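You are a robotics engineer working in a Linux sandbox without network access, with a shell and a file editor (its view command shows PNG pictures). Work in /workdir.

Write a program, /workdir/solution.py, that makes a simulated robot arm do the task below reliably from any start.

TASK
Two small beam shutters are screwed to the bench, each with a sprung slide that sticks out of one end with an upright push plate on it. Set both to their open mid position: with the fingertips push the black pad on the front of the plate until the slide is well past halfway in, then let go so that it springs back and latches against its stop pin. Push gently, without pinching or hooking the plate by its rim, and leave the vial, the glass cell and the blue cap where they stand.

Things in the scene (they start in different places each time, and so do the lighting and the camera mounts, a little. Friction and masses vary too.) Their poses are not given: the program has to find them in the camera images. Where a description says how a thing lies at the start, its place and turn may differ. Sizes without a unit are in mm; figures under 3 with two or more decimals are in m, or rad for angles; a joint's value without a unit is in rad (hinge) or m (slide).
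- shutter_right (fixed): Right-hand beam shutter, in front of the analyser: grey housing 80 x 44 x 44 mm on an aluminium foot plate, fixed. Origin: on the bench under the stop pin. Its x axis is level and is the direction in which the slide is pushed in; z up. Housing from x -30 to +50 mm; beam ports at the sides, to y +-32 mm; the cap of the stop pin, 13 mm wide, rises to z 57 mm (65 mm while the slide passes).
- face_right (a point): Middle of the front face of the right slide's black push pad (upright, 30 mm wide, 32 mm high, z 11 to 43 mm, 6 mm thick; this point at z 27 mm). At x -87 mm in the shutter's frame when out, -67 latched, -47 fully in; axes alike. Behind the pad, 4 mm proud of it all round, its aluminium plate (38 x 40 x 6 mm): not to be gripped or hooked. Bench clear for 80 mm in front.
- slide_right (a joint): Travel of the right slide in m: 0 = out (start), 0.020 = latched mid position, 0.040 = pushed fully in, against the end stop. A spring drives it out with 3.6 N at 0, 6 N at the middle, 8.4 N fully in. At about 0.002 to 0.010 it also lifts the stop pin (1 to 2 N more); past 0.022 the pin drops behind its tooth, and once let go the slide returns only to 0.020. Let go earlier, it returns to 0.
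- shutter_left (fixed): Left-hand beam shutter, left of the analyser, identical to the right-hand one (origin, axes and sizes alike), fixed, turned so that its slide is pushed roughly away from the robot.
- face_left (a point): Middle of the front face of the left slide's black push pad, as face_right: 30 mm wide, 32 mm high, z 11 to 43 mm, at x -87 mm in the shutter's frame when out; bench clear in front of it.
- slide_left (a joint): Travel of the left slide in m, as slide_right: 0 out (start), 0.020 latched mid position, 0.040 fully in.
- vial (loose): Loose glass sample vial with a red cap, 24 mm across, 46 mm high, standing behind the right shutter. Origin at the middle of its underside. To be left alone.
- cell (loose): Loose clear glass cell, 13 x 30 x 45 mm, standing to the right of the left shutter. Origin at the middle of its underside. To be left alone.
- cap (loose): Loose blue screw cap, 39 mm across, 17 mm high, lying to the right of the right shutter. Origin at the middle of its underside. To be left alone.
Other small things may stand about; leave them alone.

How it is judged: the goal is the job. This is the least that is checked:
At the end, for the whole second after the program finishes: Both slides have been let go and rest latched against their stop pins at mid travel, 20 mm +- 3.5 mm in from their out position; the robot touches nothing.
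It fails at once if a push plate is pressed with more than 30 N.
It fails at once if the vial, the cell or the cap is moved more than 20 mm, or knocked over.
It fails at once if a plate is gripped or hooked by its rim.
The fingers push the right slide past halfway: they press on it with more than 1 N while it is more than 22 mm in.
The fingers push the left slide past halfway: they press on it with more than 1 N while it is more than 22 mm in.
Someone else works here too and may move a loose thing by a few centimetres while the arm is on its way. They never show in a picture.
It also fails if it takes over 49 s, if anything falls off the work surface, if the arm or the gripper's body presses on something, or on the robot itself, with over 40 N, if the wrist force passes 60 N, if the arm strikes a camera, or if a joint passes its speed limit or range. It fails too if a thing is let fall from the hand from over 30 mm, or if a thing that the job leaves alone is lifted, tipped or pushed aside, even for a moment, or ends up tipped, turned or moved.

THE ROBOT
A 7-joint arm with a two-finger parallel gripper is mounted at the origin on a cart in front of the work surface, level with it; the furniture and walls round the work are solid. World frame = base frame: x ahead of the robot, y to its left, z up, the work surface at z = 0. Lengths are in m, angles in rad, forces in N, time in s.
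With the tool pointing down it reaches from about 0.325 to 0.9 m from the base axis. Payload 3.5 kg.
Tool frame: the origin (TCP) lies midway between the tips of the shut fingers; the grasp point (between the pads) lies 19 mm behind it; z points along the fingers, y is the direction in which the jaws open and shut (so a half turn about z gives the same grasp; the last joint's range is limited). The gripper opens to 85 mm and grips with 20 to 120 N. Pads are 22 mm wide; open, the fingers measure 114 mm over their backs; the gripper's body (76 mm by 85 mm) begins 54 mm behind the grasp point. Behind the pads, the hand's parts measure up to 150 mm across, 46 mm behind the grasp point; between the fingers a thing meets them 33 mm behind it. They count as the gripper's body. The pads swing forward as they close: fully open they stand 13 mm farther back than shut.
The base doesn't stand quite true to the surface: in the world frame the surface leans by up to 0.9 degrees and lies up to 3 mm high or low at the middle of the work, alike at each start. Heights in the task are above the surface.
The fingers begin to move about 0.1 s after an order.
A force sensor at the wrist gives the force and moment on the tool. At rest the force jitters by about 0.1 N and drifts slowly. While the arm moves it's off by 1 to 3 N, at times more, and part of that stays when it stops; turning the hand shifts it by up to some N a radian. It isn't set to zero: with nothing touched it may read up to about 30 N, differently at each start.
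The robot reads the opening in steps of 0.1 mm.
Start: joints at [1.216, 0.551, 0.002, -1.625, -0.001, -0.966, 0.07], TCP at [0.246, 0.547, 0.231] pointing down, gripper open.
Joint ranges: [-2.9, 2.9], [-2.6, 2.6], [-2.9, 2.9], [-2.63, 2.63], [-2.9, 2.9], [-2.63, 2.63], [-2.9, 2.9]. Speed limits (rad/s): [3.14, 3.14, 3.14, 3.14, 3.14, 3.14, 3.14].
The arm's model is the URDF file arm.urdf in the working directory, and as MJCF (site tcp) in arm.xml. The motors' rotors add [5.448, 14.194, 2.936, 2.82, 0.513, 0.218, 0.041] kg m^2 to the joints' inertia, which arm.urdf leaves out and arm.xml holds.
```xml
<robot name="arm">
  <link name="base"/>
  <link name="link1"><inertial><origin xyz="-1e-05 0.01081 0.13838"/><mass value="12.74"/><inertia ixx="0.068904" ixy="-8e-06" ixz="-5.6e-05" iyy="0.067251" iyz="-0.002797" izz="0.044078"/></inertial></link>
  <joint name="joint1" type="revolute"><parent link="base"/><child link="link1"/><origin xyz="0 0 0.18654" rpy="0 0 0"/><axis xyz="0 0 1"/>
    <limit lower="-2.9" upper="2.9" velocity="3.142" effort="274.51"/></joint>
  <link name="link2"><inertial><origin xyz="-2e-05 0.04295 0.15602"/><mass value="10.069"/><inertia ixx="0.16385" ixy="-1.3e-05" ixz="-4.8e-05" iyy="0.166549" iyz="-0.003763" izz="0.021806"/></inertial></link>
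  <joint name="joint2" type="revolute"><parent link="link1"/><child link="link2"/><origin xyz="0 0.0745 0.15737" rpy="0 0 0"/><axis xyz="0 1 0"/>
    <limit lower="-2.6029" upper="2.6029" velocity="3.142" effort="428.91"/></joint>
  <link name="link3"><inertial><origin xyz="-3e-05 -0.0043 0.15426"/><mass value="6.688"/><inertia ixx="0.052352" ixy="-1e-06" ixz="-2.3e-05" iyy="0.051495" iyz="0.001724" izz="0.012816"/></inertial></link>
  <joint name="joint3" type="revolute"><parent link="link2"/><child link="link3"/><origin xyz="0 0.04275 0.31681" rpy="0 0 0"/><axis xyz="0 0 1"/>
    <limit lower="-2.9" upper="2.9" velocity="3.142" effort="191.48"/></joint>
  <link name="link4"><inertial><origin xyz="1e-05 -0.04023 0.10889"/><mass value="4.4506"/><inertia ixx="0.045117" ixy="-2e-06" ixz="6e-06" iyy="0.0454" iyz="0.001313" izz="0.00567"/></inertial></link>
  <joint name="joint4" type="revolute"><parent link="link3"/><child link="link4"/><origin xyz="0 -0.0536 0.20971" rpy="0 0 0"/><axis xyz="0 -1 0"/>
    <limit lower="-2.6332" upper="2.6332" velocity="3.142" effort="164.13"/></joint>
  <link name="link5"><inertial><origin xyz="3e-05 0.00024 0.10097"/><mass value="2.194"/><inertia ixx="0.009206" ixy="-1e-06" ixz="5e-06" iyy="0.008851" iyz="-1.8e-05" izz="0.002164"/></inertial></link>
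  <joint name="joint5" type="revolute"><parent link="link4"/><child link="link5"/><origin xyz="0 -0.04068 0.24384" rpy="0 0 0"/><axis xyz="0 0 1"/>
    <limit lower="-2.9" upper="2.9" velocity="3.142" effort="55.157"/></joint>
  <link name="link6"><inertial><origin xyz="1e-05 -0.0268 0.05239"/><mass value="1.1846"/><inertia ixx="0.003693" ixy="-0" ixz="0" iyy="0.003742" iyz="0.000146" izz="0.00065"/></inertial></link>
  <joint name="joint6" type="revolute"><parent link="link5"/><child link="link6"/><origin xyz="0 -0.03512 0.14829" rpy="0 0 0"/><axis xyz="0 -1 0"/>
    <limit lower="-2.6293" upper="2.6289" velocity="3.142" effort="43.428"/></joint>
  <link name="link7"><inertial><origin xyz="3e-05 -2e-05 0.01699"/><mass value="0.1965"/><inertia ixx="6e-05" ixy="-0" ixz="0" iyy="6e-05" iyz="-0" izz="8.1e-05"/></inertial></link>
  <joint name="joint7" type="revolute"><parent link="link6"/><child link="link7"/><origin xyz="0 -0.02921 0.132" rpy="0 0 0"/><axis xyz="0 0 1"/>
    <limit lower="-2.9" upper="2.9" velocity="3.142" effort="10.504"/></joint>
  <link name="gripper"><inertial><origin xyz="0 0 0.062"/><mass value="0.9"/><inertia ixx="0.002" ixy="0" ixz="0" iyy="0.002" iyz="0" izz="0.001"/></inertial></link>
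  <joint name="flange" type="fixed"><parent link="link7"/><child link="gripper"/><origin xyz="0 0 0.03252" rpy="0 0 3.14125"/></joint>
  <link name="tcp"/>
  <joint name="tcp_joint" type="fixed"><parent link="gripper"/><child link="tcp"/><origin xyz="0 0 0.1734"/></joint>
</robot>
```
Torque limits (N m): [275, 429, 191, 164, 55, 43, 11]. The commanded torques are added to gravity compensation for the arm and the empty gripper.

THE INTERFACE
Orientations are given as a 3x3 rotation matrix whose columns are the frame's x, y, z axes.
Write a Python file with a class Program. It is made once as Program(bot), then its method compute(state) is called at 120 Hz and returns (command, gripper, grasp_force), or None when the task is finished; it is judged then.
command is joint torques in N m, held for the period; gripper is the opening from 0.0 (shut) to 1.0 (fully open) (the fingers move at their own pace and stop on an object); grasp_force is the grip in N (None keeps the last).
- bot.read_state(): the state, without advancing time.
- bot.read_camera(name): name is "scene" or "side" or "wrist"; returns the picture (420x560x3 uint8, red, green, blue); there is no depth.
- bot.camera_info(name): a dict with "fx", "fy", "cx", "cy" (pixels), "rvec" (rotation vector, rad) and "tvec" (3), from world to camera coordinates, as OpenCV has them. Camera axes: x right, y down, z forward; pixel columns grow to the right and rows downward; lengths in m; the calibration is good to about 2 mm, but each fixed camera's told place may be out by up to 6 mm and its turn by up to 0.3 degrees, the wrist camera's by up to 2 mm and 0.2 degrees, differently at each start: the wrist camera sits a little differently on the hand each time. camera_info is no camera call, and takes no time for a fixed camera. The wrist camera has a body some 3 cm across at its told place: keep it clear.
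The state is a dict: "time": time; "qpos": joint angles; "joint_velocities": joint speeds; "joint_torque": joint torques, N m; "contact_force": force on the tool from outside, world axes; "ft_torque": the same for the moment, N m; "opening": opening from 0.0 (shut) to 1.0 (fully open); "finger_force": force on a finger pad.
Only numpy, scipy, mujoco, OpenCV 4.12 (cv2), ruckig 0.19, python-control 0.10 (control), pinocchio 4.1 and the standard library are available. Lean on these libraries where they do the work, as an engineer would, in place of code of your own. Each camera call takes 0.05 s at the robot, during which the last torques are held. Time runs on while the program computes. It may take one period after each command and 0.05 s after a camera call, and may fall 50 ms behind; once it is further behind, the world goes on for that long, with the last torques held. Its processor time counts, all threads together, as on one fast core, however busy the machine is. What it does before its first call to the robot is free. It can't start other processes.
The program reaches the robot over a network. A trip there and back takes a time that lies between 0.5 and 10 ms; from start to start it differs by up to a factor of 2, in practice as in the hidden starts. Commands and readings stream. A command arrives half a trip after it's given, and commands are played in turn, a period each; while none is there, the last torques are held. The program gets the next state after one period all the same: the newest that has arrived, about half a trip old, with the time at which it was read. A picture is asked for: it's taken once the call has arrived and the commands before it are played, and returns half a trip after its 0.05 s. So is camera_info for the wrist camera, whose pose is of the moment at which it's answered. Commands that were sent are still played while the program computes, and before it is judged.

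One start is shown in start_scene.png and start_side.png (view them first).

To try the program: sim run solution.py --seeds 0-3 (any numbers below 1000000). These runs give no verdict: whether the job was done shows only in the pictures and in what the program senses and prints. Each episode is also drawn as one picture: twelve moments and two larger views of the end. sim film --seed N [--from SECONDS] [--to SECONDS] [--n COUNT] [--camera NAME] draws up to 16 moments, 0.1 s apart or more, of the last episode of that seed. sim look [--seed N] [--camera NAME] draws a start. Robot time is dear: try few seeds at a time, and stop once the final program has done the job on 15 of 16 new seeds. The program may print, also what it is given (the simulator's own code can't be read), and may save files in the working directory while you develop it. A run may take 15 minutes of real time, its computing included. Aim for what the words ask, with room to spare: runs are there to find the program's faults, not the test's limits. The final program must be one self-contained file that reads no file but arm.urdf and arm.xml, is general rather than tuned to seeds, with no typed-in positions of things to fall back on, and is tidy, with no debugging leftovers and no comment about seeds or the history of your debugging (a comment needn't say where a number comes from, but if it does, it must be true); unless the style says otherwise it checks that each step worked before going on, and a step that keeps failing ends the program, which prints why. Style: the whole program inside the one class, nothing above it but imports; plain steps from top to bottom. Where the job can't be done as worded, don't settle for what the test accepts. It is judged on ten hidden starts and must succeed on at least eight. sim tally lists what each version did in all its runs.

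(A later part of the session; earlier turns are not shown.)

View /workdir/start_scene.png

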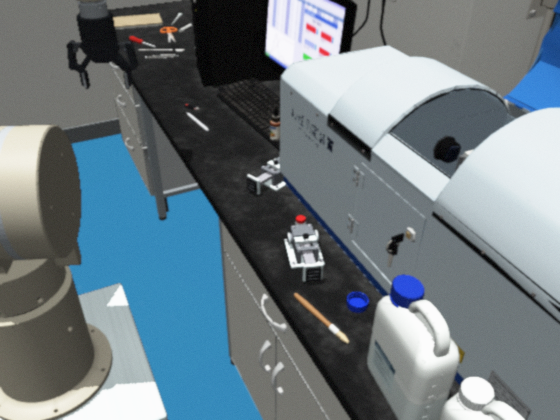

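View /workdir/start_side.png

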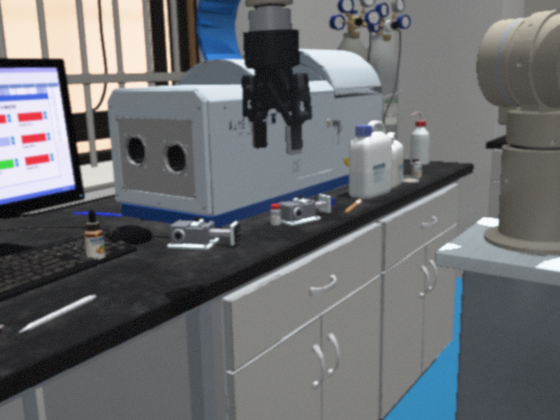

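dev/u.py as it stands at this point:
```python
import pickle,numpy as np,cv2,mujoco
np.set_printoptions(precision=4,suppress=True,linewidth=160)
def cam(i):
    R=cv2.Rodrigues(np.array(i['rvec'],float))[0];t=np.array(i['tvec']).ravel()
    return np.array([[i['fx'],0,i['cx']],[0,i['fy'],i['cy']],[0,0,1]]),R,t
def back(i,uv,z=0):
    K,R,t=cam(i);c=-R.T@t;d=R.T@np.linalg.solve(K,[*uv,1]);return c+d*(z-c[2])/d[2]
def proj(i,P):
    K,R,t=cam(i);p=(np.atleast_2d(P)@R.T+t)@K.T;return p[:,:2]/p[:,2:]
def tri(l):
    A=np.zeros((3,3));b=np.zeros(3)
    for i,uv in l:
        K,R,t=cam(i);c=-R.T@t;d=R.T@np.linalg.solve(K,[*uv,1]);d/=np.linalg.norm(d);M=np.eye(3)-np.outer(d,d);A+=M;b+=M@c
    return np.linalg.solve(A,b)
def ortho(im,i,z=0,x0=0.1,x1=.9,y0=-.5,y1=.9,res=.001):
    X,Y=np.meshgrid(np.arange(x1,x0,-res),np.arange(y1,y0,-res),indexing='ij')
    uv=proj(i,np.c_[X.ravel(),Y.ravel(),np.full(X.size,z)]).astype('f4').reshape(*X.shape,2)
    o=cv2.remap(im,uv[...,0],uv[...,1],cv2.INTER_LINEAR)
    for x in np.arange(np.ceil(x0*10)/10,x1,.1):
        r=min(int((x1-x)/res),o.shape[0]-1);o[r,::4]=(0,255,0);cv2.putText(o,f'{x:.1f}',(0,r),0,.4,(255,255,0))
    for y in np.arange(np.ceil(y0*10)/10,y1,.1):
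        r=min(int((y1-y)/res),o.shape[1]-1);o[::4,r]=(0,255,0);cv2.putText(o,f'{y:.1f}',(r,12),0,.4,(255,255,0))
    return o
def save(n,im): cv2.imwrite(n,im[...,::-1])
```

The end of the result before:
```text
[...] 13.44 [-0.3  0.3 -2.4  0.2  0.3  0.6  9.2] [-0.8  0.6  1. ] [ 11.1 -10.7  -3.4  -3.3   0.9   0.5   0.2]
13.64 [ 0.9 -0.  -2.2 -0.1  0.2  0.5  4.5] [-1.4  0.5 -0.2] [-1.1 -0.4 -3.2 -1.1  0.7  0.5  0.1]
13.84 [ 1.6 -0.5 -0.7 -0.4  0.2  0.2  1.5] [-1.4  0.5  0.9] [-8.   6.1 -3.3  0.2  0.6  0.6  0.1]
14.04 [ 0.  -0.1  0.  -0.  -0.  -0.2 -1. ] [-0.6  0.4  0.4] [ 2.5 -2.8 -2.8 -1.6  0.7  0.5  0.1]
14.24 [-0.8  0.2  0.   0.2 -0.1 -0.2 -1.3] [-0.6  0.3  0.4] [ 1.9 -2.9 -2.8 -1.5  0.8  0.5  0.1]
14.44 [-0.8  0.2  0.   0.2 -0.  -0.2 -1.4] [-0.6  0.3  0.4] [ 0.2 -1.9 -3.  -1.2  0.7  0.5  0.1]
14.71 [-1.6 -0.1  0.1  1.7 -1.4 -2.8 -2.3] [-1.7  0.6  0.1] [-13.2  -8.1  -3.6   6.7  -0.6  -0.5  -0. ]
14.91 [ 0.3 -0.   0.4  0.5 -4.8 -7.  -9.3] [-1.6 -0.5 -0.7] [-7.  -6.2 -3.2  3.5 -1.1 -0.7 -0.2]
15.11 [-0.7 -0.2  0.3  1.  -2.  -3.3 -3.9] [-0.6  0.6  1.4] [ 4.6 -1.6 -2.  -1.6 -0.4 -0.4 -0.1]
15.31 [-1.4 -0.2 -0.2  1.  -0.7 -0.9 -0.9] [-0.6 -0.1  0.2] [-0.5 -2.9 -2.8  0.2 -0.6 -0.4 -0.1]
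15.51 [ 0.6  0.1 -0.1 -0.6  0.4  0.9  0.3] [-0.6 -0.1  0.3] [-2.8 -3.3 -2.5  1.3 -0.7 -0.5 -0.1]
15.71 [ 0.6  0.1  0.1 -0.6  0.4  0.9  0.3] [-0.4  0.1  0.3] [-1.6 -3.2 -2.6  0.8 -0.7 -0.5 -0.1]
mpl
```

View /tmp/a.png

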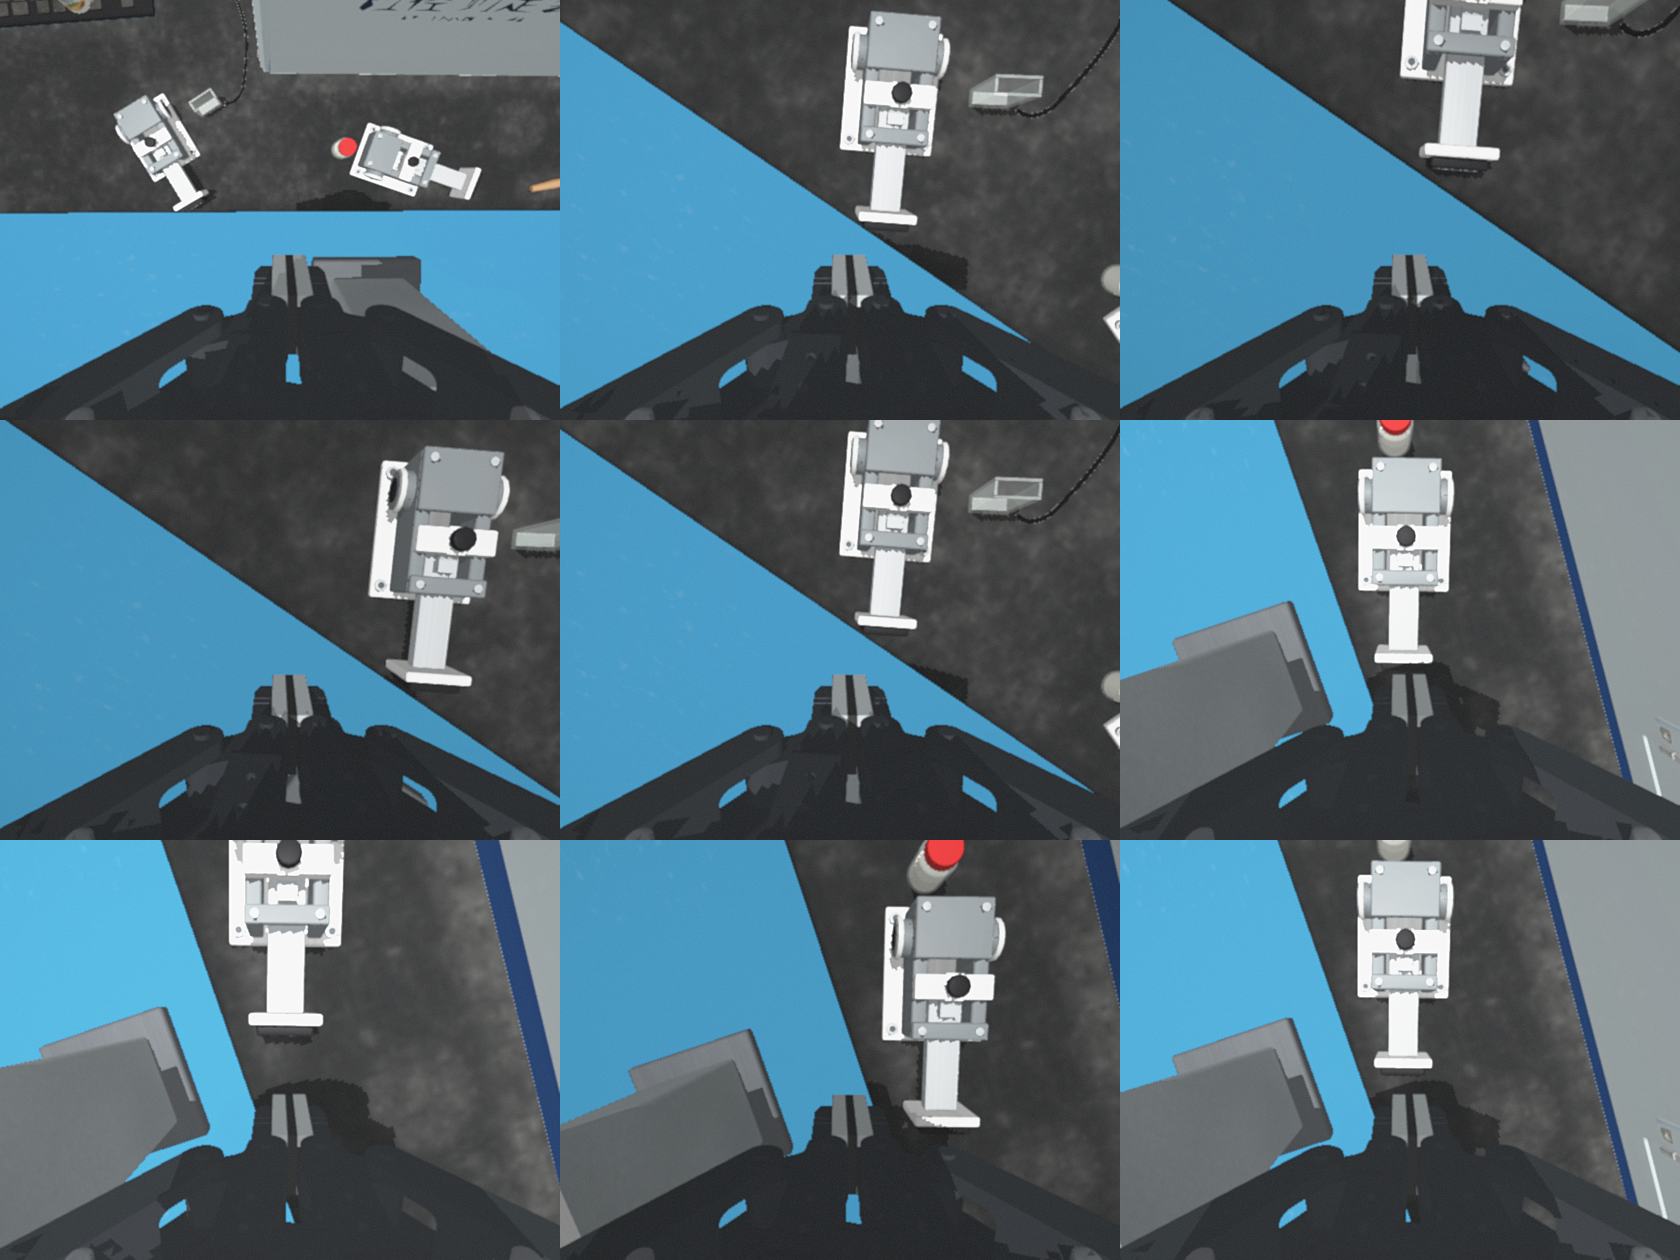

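```bash
cd /workdir; python - <<'E'
import sys;sys.path.insert(0,'dev')
from u import *
pics,log=pickle.load(open('dev/out_746037.pkl','rb'))
w=[p for p in pics if p[0]=='wrist'][1:]
out=[]
for k,(x0,y0) in((1,(260,0)),(3,(350,15)),(7,(300,45))):
    c=cv2.resize(w[k][1][y0:y0+260,x0:x0+170],None,fx=4,fy=4,interpolation=cv2.INTER_CUBIC)
    out.append(c)
save('/tmp/a.png',np.hstack(out))
E
```

View /tmp/a.png

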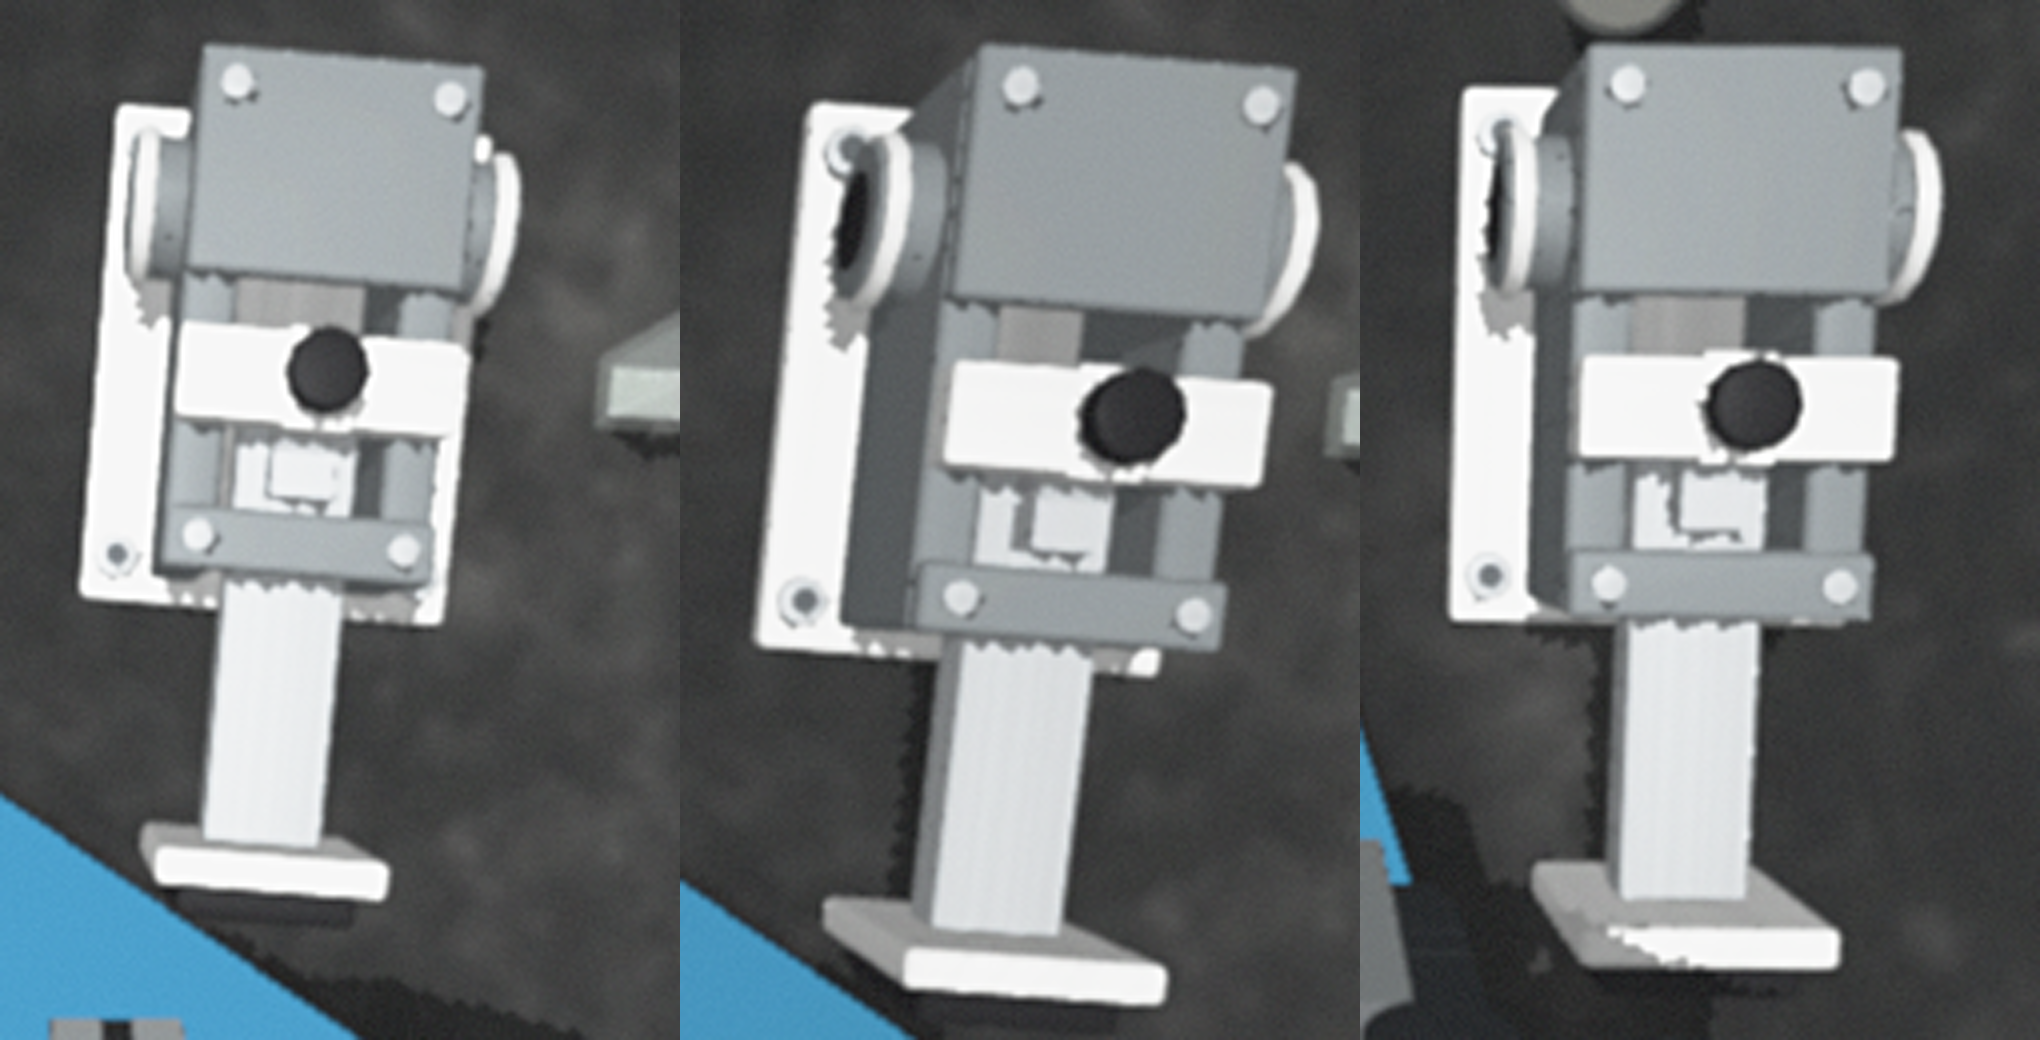

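```bash
cd /workdir; python - <<'E'
import sys;sys.path.insert(0,'dev')
from u import *
pics,log=pickle.load(open('dev/out_746037.pkl','rb'))
w=[p for p in pics if p[0]=='wrist'][1:]
A=lambda u,v:(260+(u+.5)/4-.5,(v+.5)/4-.5);B=lambda u,v:(350+(u-680+.5)/4-.5,15+(v+.5)/4-.5)
pts={'lidFL':((204,44),(980,44)),'lidFR':((485,67),(1297,70)),'lidNL':((189,268),(952,294)),'lidNR':((465,290),(1262,317)),
'brFL':((181,320),(950,360)),'brNL':((175,416),(943,464)),'brFR':((470,343),(1274,382)),'brNR':((464,438),(1263,488)),
'footFL':((117,102),(809,101)),'footNL':((79,596),(755,645)),'footNR':((443,625),(1158,676)),
'strapNL':((166,563),(916,629)),'strapNR':((431,585),(1222,651)),'strapFR':((433,524),(1226,583)),
'barL':((203,838),(930,928)),'barR':((320,847),(1060,937)),
'plFL':((155,845),(906,945)),'plFR':((390,864),(1168,966)),'plNL':((153,882),(903,986)),'plNR':((388,901),(1165,1006)),'plbot':((141,822),(824,897)),'cap':((328,368),(1141,411))}
P={k:tri([(w[1][2],A(*a)),(w[3][2],B(*b))]) for k,(a,b) in pts.items()}
pl=sum(P[k] for k in('plFL','plFR','plNL','plNR'))/4;f=(P['lidFL']+P['lidFR'])/2-pl;yaw=np.arctan2(f[1],f[0])
Rz=cv2.Rodrigues(np.array([0,0,yaw]))[0];o=pl-Rz@[-.078,0,.047];print(o,yaw)
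for k in P: print(k,(Rz.T@(P[k]-o)*1e3).round(1))
E
for s in $(seq 7 30); do sim look --seed $s --camera scene >/dev/null; done; ls pics
```

```text
[ 0.4952  0.4459 -0.0011] 0.5264698180261133
lidFL [49.5 21.9 44.9]
lidFR [ 49.7 -21.9  44.2]
lidNL [16.7 21.2 42.8]
lidNR [ 17.1 -23.   41.6]
brFL [ 7.2 22.1 47.5]
brNL [-7.3 21.8 48.2]
brFR [  7.7 -23.6  45.7]
brNR [ -6.7 -24.3  45.1]
footFL [54.5 34.6  6. ]
footNL [-33.8  34.6   5.7]
footNR [-33.9 -34.    5.3]
strapNL [-29.7  21.1  42.7]
strapNR [-29.9 -21.4  45.3]
strapFR [-20.4 -20.8  45.3]
barL [-74.7  10.2  32.4]
barR [-74.8 -10.1  31.8]
plFL [-74.8  19.3  47.6]
plFR [-75.2 -19.1  46.4]
plNL [-80.8  19.1  47.7]
plNR [-81.2 -19.4  46.4]
plbot [-74.9  19.8   9.8]
cap [ 0.1  0.  57.2]
film_2_0.png
film_3_0.png
look_1.png
look_10.png
look_11.png
look_12.png
look_13.png
look_14.png
look_15.png
look_16.png
look_17.png
look_18.png
look_19.png
look_2.png
look_20.png
look_21.png
look_22.png
look_23.png
look_24.png
look_25.png
look_26.png
look_27.png
look_28.png
look_29.png
look_3.png
look_30.png
look_31.png
look_32.png
look_33.png
look_34.png
look_35.png
look_36.png
look_37.png
look_4.png
look_5.png
look_6.png
look_7.png
look_8.png
look_9.png
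```

```bash
cd /workdir; python - <<'E'
import sys;sys.path.insert(0,'dev')
from u import *
from scipy.optimize import least_squares
d=pickle.load(open('dev/p0.pkl','rb'));ref,info=d['scene']
sift=cv2.SIFT_create(contrastThreshold=.02);g=lambda i:cv2.resize(cv2.cvtColor(i,cv2.COLOR_RGB2GRAY),None,fx=2,fy=2)
k0,d0=sift.detectAndCompute(g(ref),None);out=[]
for n in list(range(2,8))+list(range(14,38)):
    im=cv2.imread(f'pics/look_{n}.png')[...,::-1].copy();k1,d1=sift.detectAndCompute(g(im),None)
    m=[a for a,b in cv2.BFMatcher().knnMatch(d1,d0,2) if a.distance<.75*b.distance]
    H,_=cv2.findHomography(np.float32([k1[a.queryIdx].pt for a in m])/2,np.float32([k0[a.trainIdx].pt for a in m])/2,cv2.RANSAC,2)
    out.append(ortho(cv2.warpPerspective(im,H,(560,420)),info,z=.03,x0=.35,x1=.65,y0=-.15,y1=.6,res=.0017))
save('/tmp/a.png',np.vstack([np.hstack(out[i:i+4]) for i in range(0,28,4)]))
E
```

View /tmp/a.png

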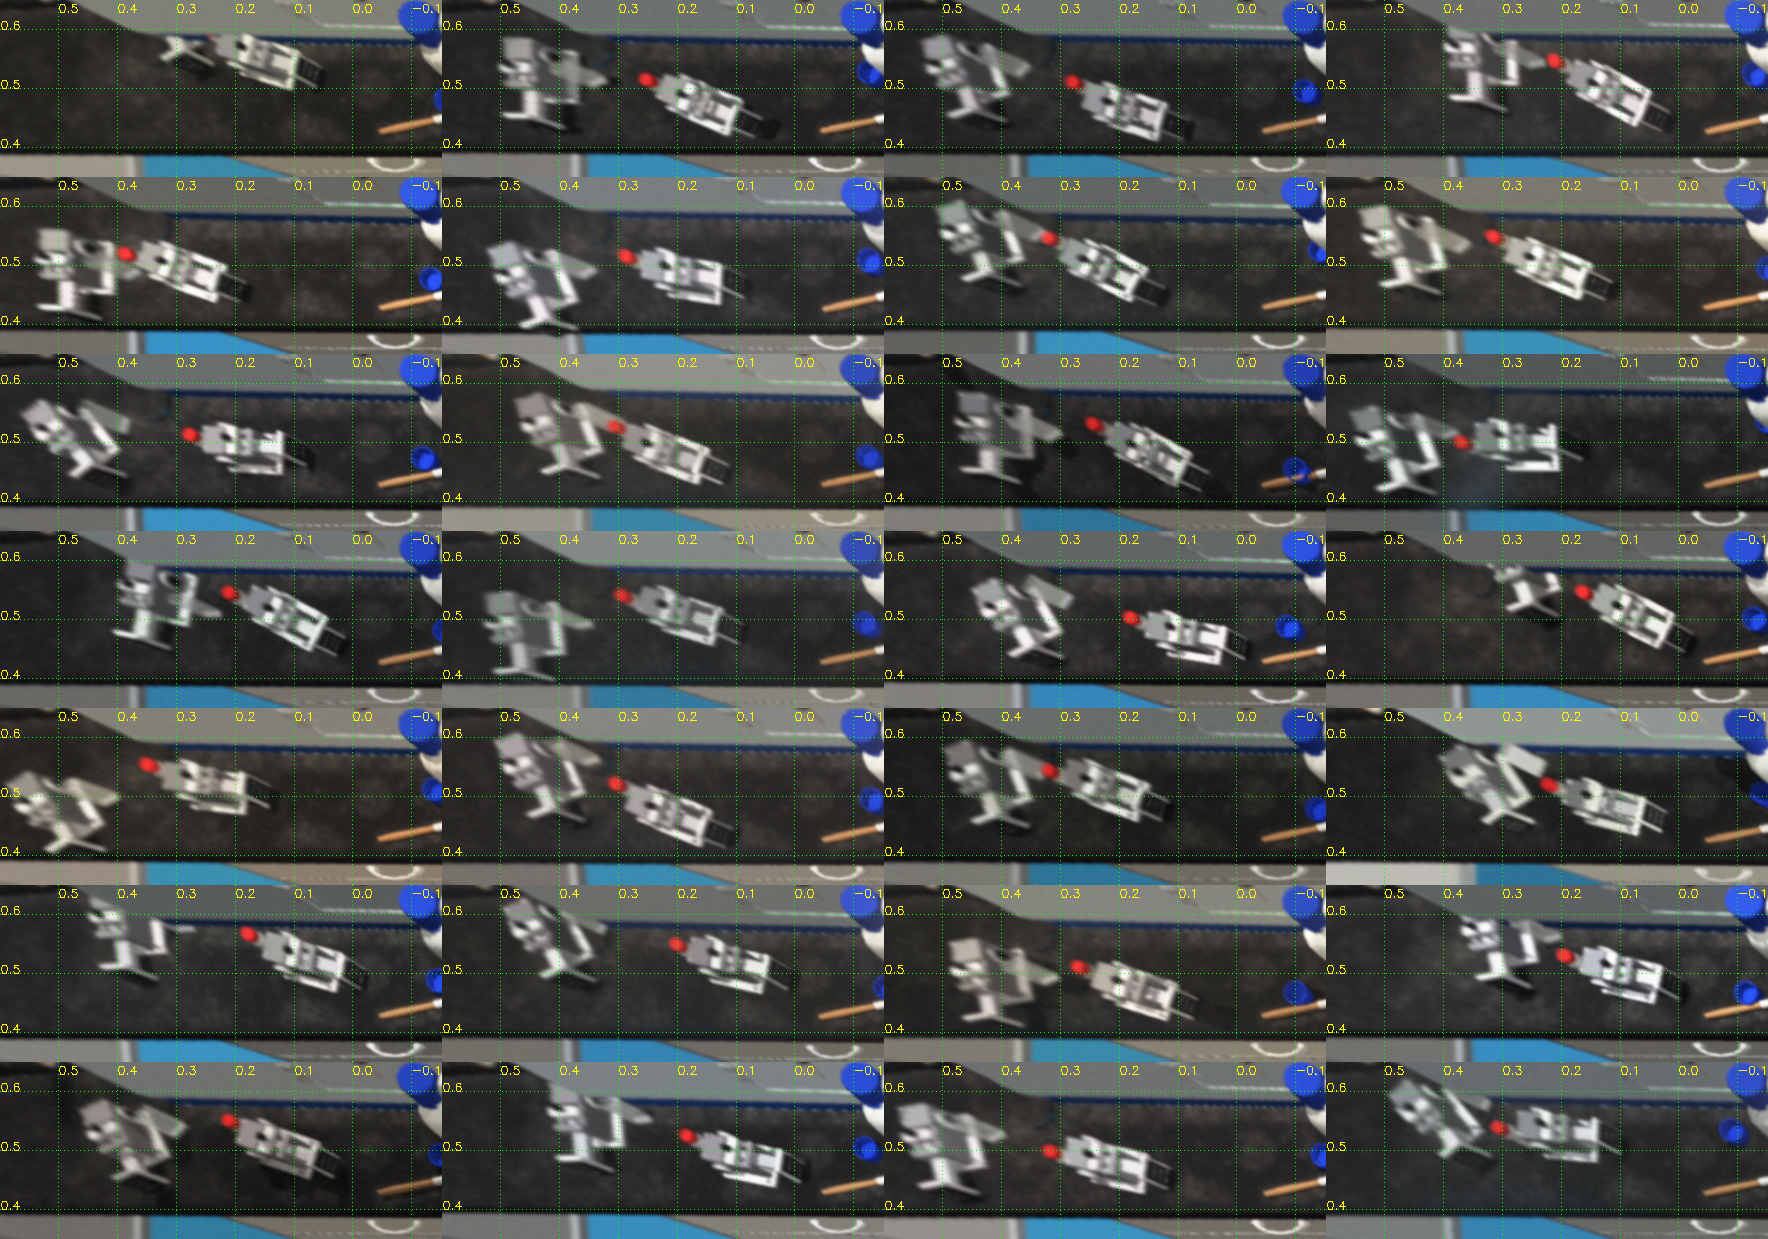

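```bash
cd /workdir; python - <<'E'
import sys;sys.path.insert(0,'dev')
from u import *
d=pickle.load(open('dev/p0.pkl','rb'));S,D=d['scene'][1],d['side'][1]
a=lambda u,v:(u/2,v/2);b=lambda u,v:(u/2,(v-840)/2)
for k,p,q in(('key',(775,480),(665,1112)),('can cap',(804,558),(712,1118)),('can handle',(850,600),(738,1106)),('corner top',(557,160),(408,1062)),('corner low',(560,345),(412,1288)),('lid front',(860,400),(655,1045)),('vial',(528,405),(526,1287))):
    print(k,tri([(S,a(*p)),(D,b(*q))]))
pics,log=pickle.load(open('dev/out_746037.pkl','rb'))
w=[p for p in pics if p[0]=='wrist'][1:]
print(back(w[0][2],(270,72),.03),back(w[0][2],(550,75),.03),back(w[5][2],(1540-1120,3),.03),back(w[5][2],(1636-1120,380),.03))
E
sim look --seed 1 --camera wrist;sim look --seed 16 --camera side; sim look --seed 16 --camera scene
```

```bash
cd /workdir; cat > solution.py <<'E'
import cv2
import mujoco
import numpy as np
import ruckig
from scipy.optimize import minimize
from scipy.spatial.transform import Rotation


class Program:
    """Latches both beam shutters at mid travel.

    The wrist camera finds the shutters from high above the bench and then measures each from
    close by. The shut fingertips push the pad in and ease off, and another look checks the latch.
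    A shutter is the array (x, y, z, yaw, slide travel). Lengths are in m, angles in rad.
    """

    DT = 1 / 120

    # The shutter from above, in its own frame, lowest part first:
    # (x from, x to, half width, height, brightness), lengths in mm, slide out.
    PARTS = ((-34, 54, 34, 5, 1.0),     # foot plate
             (-75, -30, 10, 32, 0.95),  # slide
             (-87, -81, 15, 43, 0.0),   # push pad
             (-30, 50, 22, 44, 0.65),   # housing
             (-81, -75, 19, 47, 1.0),   # push plate
             (-7, 7, 23, 47, 1.0))      # bridge that carries the stop pin
    PIN_CAP = (6.5, 57)                 # radius and height of the black cap, mm
    PAD_X, PAD_Z = -0.087, 0.027        # middle of the pad's face, slide out
    LATCHED, LATCH_TOLERANCE = 0.020, 0.003
    MIN_MATCH = 0.6                     # least correlation between picture and shutter model

    OVERVIEW = (0.42, 0.27, 0.38)       # fingertip place from which the camera sees the work area
    HOVER = (-0.095, 0.0, 0.14)         # fingertip place for a close look, shutter frame
    TIP_HALF_WIDTH = 0.011
    STAND_OFF = 0.015                   # gap to the pad while the fingers go down and up
    PUSH_TRAVEL = 0.032                 # between the latch (0.022) and the end stop (0.040)
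    BUMP_FORCE, MIN_PUSH_FORCE, MAX_PUSH_FORCE = 8.0, 4.0, 16.0
    TRIES = 3

    BANDWIDTH = 20.0                    # of the joint servo, rad/s
    JOINT_FRICTION = np.array([2.2, 2.8, 2.0, 1.1, 0.55, 0.35, 0.08])
    MAX_TORQUE = np.array([275, 429, 191, 164, 55, 43, 11])

    def __init__(self, bot):
        self.bot = bot
        self.model = mujoco.MjModel.from_xml_path("arm.xml")
        self.model.opt.gravity[:] = 0  # the robot compensates gravity itself
        self.data = mujoco.MjData(self.model)
        self.build_shutter_model()
        self.state = bot.read_state()
        self.q_ref = np.array(self.state["qpos"])
        self.v_ref, self.a_ref, self.error_sum = np.zeros((3, 7))
        self.force = np.array(self.state["contact_force"])
        self.steps = self.job()

    def compute(self, state):
        self.state = state
        self.force += 0.3 * (state["contact_force"] - self.force)
        try:
            next(self.steps)
        except StopIteration:
            return None
        except RuntimeError as why:
            print(f"Stopped: {why}")
            return None
        return self.servo(), 0.0, 20.0

    # ---- The job. Each step is a generator that yields once per control period. ----

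    def job(self):
        yield from self.go_to_overview()
        left, right = yield from self.find_shutters()
        yield from self.latch("left", left)
        yield from self.go_to_overview()
        yield from self.latch("right", right)
        print("Both shutters are latched.")

    def go_to_overview(self):
        yield from self.travel(*self.hand_pose(np.zeros(5), self.OVERVIEW))

    def find_shutters(self):
        """Returns both shutters, the left one first."""
        for _ in range(self.TRIES):
            view = yield from self.look()
            found = self.search(view)
            if len(found) == 2:
                return sorted(found, key=lambda shutter: -shutter[1])
        raise RuntimeError(f"found {len(found)} of the 2 shutters")

    def latch(self, name, shutter):
        """Pushes one slide until the camera sees it latched."""
        yield from self.travel(*self.hand_pose(shutter, self.HOVER))
        shutter = yield from self.measure(name, shutter)
        for _ in range(self.TRIES):
            outcome = yield from self.push(shutter)
            shutter = yield from self.measure(name, shutter)
            print(f"{name}: {outcome}; the slide rests at {shutter[4] * 1e3:.1f} mm")
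            if abs(shutter[4] - self.LATCHED) < self.LATCH_TOLERANCE:
                return
        raise RuntimeError(f"the {name} slide did not latch in {self.TRIES} tries")

    def measure(self, name, shutter):
        """Returns the shutter's pose and slide travel as seen from the hover place."""
        for _ in range(self.TRIES):
            view = yield from self.look()
            fits = [self.fit(view, np.r_[shutter[:4], travel]) for travel in (0, self.LATCHED)]
            match, measured = max(fits, key=lambda fit: fit[0])
            if match > self.MIN_MATCH:
                return measured
        raise RuntimeError(f"the {name} shutter is not recognised from close by (match {match:.2f})")

    def push(self, shutter):
        """Goes down in front of the pad, pushes it in, eases off and rises. Tells how it went."""
        front = self.PAD_X - self.STAND_OFF
        above = self.hand_pose(shutter, (front, 0, self.HOVER[2]))
        ready = self.hand_pose(shutter, (front, 0, self.PAD_Z))
        pushed = self.hand_pose(shutter, (self.PAD_X + self.PUSH_TRAVEL, 0, self.PAD_Z))

        yield from self.glide(*above, 0.5)
        if (yield from self.glide(*ready, 2.0, self.BUMP_FORCE)):
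            yield from self.hold(0.3)
            free_force = self.force.copy()
            unblocked = yield from self.glide(*pushed, 2.5, self.MAX_PUSH_FORCE)
            yield from self.hold(0.4)
            axis = self.heading(shutter)[:, 0]
            force = (free_force - self.force) @ axis
            depth = self.PUSH_TRAVEL + (self.tcp_pose(self.state["qpos"])[0] - pushed[0]) @ axis
            outcome = f"pushed {depth * 1e3:.1f} mm with {force:.1f} N"
            if not unblocked:
                outcome += ", where it was blocked"
            elif force < self.MIN_PUSH_FORCE:
                outcome += ", without feeling the spring"
            yield from self.glide(*ready, 2.0)
        else:
            outcome = "touched something on the way down"
        yield from self.glide(*above, 1.2)
        yield from self.glide(*self.hand_pose(shutter, self.HOVER), 0.4)
        return outcome

    # ---- Seeing ----

    def build_shutter_model(self):
        """Makes a top-view template and a set of 3D points with the brightness expected at each."""
        x, y = np.meshgrid(np.arange(-92, 60) + 0.5, np.arange(-40, 40) + 0.5)
        shade, height = np.zeros((2, *x.shape), np.float32)
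        for x_from, x_to, half_width, z, brightness in self.PARTS:
            part = (x > x_from) & (x < x_to) & (abs(y) < half_width)
            shade[part], height[part] = brightness, z
        cap = np.hypot(x, y) < self.PIN_CAP[0]
        shade[cap], height[cap] = 0, self.PIN_CAP[1]
        self.template = cv2.resize(shade, None, fx=0.5, fy=0.5, interpolation=cv2.INTER_AREA)
        self.template_origin = np.array([-x[0, 0], -y[0, 0]]) / 2 - 0.25

        # Points beside an edge take the edge's height, so that they stay beside it in perspective.
        height = cv2.dilate(height, np.ones((7, 7)))
        on_slide, on_body = x < -58, x > -38
        used = (height > 0) & (on_slide | on_body)
        self.points = np.c_[x[used], y[used], height[used]] / 1e3
        self.point_shade = cv2.GaussianBlur(shade, None, 0.7)[used]
        self.point_slides = on_slide[used]

    def look(self):
        """Returns a grey wrist picture, taken at rest, and its 3x4 projection matrix."""
        yield from self.hold(0.4)
        picture = self.bot.read_camera("wrist")
        info = self.bot.camera_info("wrist")
        # The darkest channel keeps coloured things dark; the root evens out shadows.
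        grey = np.sqrt(picture.min(axis=2).astype(np.float32))
        lens = np.array([[info["fx"], 0, info["cx"]], [0, info["fy"], info["cy"]], [0, 0, 1]])
        mount = np.c_[Rotation.from_rotvec(info["rvec"]).as_matrix(), info["tvec"]]
        return cv2.GaussianBlur(grey, None, 0.8), lens @ mount

    def search(self, view):
        """Returns up to two shutters found anywhere in an overview picture."""
        grey, projection = view
        cell, size, top = 0.002, 420, 0.044  # plan of the bench at the height of the housings
        candidates = []
        for yaw in np.radians(np.arange(0, 360, 6)):
            axes = cell * Rotation.from_euler("z", yaw).as_matrix()[:, :2]
            corner = np.r_[self.OVERVIEW[:2], top] - axes @ [size / 2, size / 2]
            to_picture = projection @ np.r_[np.c_[axes, corner], [[0, 0, 1]]]
            plan = cv2.warpPerspective(grey, to_picture, (size, size), borderMode=cv2.BORDER_REPLICATE,
                                       flags=cv2.INTER_LINEAR | cv2.WARP_INVERSE_MAP)
            matches = cv2.matchTemplate(plan, self.template, cv2.TM_CCOEFF)
            for _ in range(3):
                _, match, _, pixel = cv2.minMaxLoc(matches)
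                cv2.circle(matches, pixel, 30, 0, cv2.FILLED)
                place = corner + axes @ (pixel + self.template_origin)
                candidates.append((match, np.r_[place[:2], 0, yaw, 0]))
        fits = [self.fit(view, guess, free=(0, 1, 3)) for guess in self.distinct(candidates, 0.02)[:10]]
        return self.distinct([fit for fit in fits if fit[0] > self.MIN_MATCH], 0.08)[:2]

    @staticmethod
    def distinct(scored, spacing):
        """Returns the shutters of (match, shutter) pairs, best first, no two closer than spacing."""
        kept = []
        for _, shutter in sorted(scored, key=lambda pair: -pair[0]):
            if all(np.hypot(*(shutter - other)[:2]) > spacing for other in kept):
                kept.append(shutter)
        return kept

    def fit(self, view, guess, free=(0, 1, 2, 3, 4)):
        """Adjusts the free entries of a shutter to suit the picture; returns (match, shutter)."""
        steps = np.diag([0.004, 0.004, 0.003, 0.05, 0.003])[list(free)]
        simplex = np.r_[np.zeros((1, len(free))), np.eye(len(free))]
        best = minimize(lambda u: -self.match(view, guess + u @ steps), simplex[0], method="Nelder-Mead",
                        options={"initial_simplex": simplex, "xatol": 0.03, "maxfev": 300})
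        return -best.fun, guess + best.x @ steps

    def match(self, view, shutter):
        """Correlation between the picture and the model of the shutter."""
        grey, projection = view
        to_picture = projection @ np.r_[np.c_[self.heading(shutter), shutter[:3]], [[0, 0, 0, 1]]]
        pixels = to_picture[:, :3] @ self.points.T + to_picture[:, 3:]
        pixels += np.outer(to_picture[:, 0], shutter[4] * self.point_slides)
        u, v = (pixels[:2, None] / pixels[2]).astype(np.float32)
        seen = cv2.remap(grey, u, v, cv2.INTER_LINEAR, borderMode=cv2.BORDER_REPLICATE)[0]
        return np.corrcoef(seen, self.point_shade)[0, 1]

    # ---- Moving ----

    @staticmethod
    def heading(shutter):
        return Rotation.from_euler("z", shutter[3]).as_matrix()

    def hand_pose(self, shutter, tip):
        """TCP pose that puts the fingertips' leading edge at a point of the shutter's frame.

        The hand leans back, so that only the tips meet the pad. Where the slide runs along the
        bench it also leans towards the robot, away from the analyser.
        """
        z = np.array([0.17, -0.2 * np.sin(shutter[3]), -1])
        y = np.cross(z, [1, 0, 0])
        axes = np.c_[np.cross(y, z), y, z]
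        rotation = self.heading(shutter) @ (axes / np.linalg.norm(axes, axis=0))
        edge = shutter[:3] + self.heading(shutter) @ tip
        return edge - self.TIP_HALF_WIDTH * rotation[:, 0], rotation

    def travel(self, position, rotation):
        """Moves through free space on a straight line in joint space."""
        q = self.q_ref
        for pose in self.line(position, rotation, np.linspace(0.05, 1, 20)):
            q = self.solve_ik(*pose, q)
        if np.any(abs(q) > self.model.jnt_range[:, 1] - 0.05):
            raise RuntimeError(f"the arm cannot reach {position.round(3)}")
        move = ruckig.InputParameter(7)
        move.current_position, move.target_position = self.q_ref, q
        move.max_velocity, move.max_acceleration, move.max_jerk = [1.2] * 7, [2.5] * 7, [10.0] * 7
        move.synchronization = ruckig.Synchronization.Phase
        path = ruckig.Trajectory(7)
        ruckig.Ruckig(7).calculate(move, path)
        yield from self.hold(0.05)
        for t in np.arange(0, path.duration, self.DT) + self.DT:
            yield self.set_reference(np.array(path.at_time(min(t, path.duration))[0]))

    def glide(self, position, rotation, duration, force_limit=np.inf):
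        """Moves the TCP on a straight line. Stops and returns False if the force changes too much."""
        start_force = self.force.copy()
        u = np.linspace(0, 1, round(duration / self.DT))
        for pose in self.line(position, rotation, u ** 3 * (10 - 15 * u + 6 * u ** 2)):
            if np.linalg.norm(self.force - start_force) > force_limit:
                return False
            yield self.set_reference(self.solve_ik(*pose, self.q_ref))
        return True

    def hold(self, duration):
        for _ in range(round(duration / self.DT)):
            yield self.set_reference(self.q_ref)

    def line(self, position, rotation, shares):
        """Poses at the given shares of the way from the commanded TCP pose to a new one."""
        start, start_rotation = self.tcp_pose(self.q_ref)
        turn = Rotation.from_matrix(rotation @ start_rotation.T).as_rotvec()
        return zip(start + np.outer(shares, position - start),
                   Rotation.from_rotvec(np.outer(shares, turn)).as_matrix() @ start_rotation)

    def tcp_pose(self, q):
        self.data.qpos[:] = q
        mujoco.mj_kinematics(self.model, self.data)
        mujoco.mj_comPos(self.model, self.data)
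        return self.data.site("tcp").xpos.copy(), self.data.site("tcp").xmat.reshape(3, 3).copy()

    def solve_ik(self, position, rotation, q):
        """Joint angles near q that give a nearby TCP pose."""
        jacobian = np.zeros((6, 7))
        for _ in range(3):
            at, turned = self.tcp_pose(q)
            mujoco.mj_jacSite(self.model, self.data, jacobian[:3], jacobian[3:], self.model.site("tcp").id)
            error = np.r_[position - at, Rotation.from_matrix(rotation @ turned.T).as_rotvec()]
            q = q + np.linalg.lstsq(jacobian, error, rcond=None)[0]
        return q

    def set_reference(self, q):
        v = (q - self.q_ref) / self.DT
        self.q_ref, self.v_ref, self.a_ref = q, v, (v - self.v_ref) / self.DT

    def servo(self):
        """Computed-torque PID on the joints, with friction fed forward."""
        w = self.BANDWIDTH
        error = self.q_ref - 1.5 * self.DT * self.v_ref - self.state["qpos"]  # the reading is a little old
        self.error_sum = np.clip(self.error_sum + error * self.DT, -0.02, 0.02)
        self.data.qpos[:], self.data.qvel[:] = self.state["qpos"], self.v_ref
        self.data.qacc[:] = (self.a_ref + 1.6 * w * (self.v_ref - self.state["joint_velocities"])
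                             + w * w * (error + 4 * self.error_sum))
        mujoco.mj_inverse(self.model, self.data)
        torque = self.data.qfrc_inverse + self.JOINT_FRICTION * np.tanh(self.v_ref / 0.01)
        return np.clip(torque, -self.MAX_TORQUE, self.MAX_TORQUE)
E
cat > dev/off.py <<'E'
import sys,time;sys.path[:0]=['dev','.']
from u import *
from solution import Program
class B:
    def read_state(s): return {'qpos':np.array([1.216, 0.551, 0.002, -1.625, -0.001, -0.966, 0.07]),'contact_force':np.zeros(3)}
    def read_camera(s,n): return s.im
    def camera_info(s,n): return s.info
def drain(g):
    try:
        while 1: next(g)
    except StopIteration as e: return e.value
def view(P,im,info):
    P.bot.im,P.bot.info=im,info; return drain(P.look())
E
python - <<'E'
import sys;sys.path.insert(0,'dev')
from off import *
P=Program(B())
pics,log=pickle.load(open('dev/out_746037.pkl','rb'))
w=[p for p in pics if p[0]=='wrist'][1:]
v=view(P,w[0][1],w[0][2]);t=time.time();f=P.search(v);print(time.time()-t,[(s,P.match(v,s)) for s in f])
f=sorted(f,key=lambda s:-s[1])
for k in range(1,9):
    v=view(P,w[k][1],w[k][2]);t=time.time()
    print(k,[P.fit(v,np.r_[f[k>4][:4],s]) for s in(0,.02)],round(time.time()-t,2))
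E
```

```text
key [ 0.5342 -0.1562  0.1887]
can cap [ 0.5055 -0.2315  0.1771]
can handle [ 0.4964 -0.2906  0.1898]
corner top [0.5732 0.309  0.28  ]
corner low [0.5753 0.319  0.0444]
lid front [ 0.5701 -0.1939  0.275 ]
vial [0.4917 0.2299 0.0367]
[0.5763 0.3117 0.03  ] [ 0.5718 -0.0158  0.03  ] [0.5803 0.19   0.03  ] [ 0.5748 -0.0824  0.03  ]
picture: /workdir/pics/look_38.png
picture: /workdir/pics/look_39.png
picture: /workdir/pics/look_40.png
```

```text
0.7185626029968262 [(array([0.4715, 0.1508, 0.    , 1.2411, 0.    ]), np.float64(0.7200317638157296))]
1 [(np.float64(0.2639927050677865), array([ 0.486 ,  0.1473, -0.0441,  0.7907,  0.0265])), (np.float64(0.26440482854326175), array([ 0.4865,  0.1416, -0.0506,  0.7877,  0.0219]))] 0.3
2 [(np.float64(0.12320833936094541), array([ 0.4739,  0.1549, -0.0063,  1.3858,  0.0002])), (np.float64(0.1373366607651248), array([ 0.475 ,  0.1551, -0.009 ,  1.2605,  0.025 ]))] 0.12
3 [(np.float64(0.26021351265762716), array([ 0.4991,  0.1817, -0.0499,  1.2239,  0.0103])), (np.float64(0.2602506554712082), array([ 0.4998,  0.1831, -0.0474,  1.2317,  0.0101]))] 0.21
4 [(np.float64(0.2591628861161173), array([ 0.488 ,  0.1368, -0.0575,  0.7807,  0.0216])), (np.float64(0.25909079638765636), array([ 0.4869,  0.142 , -0.0511,  0.7969,  0.0234]))] 0.35
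Traceback (most recent call last):
  File "<stdin>", line 10, in <module>
IndexError: list index out of range
```

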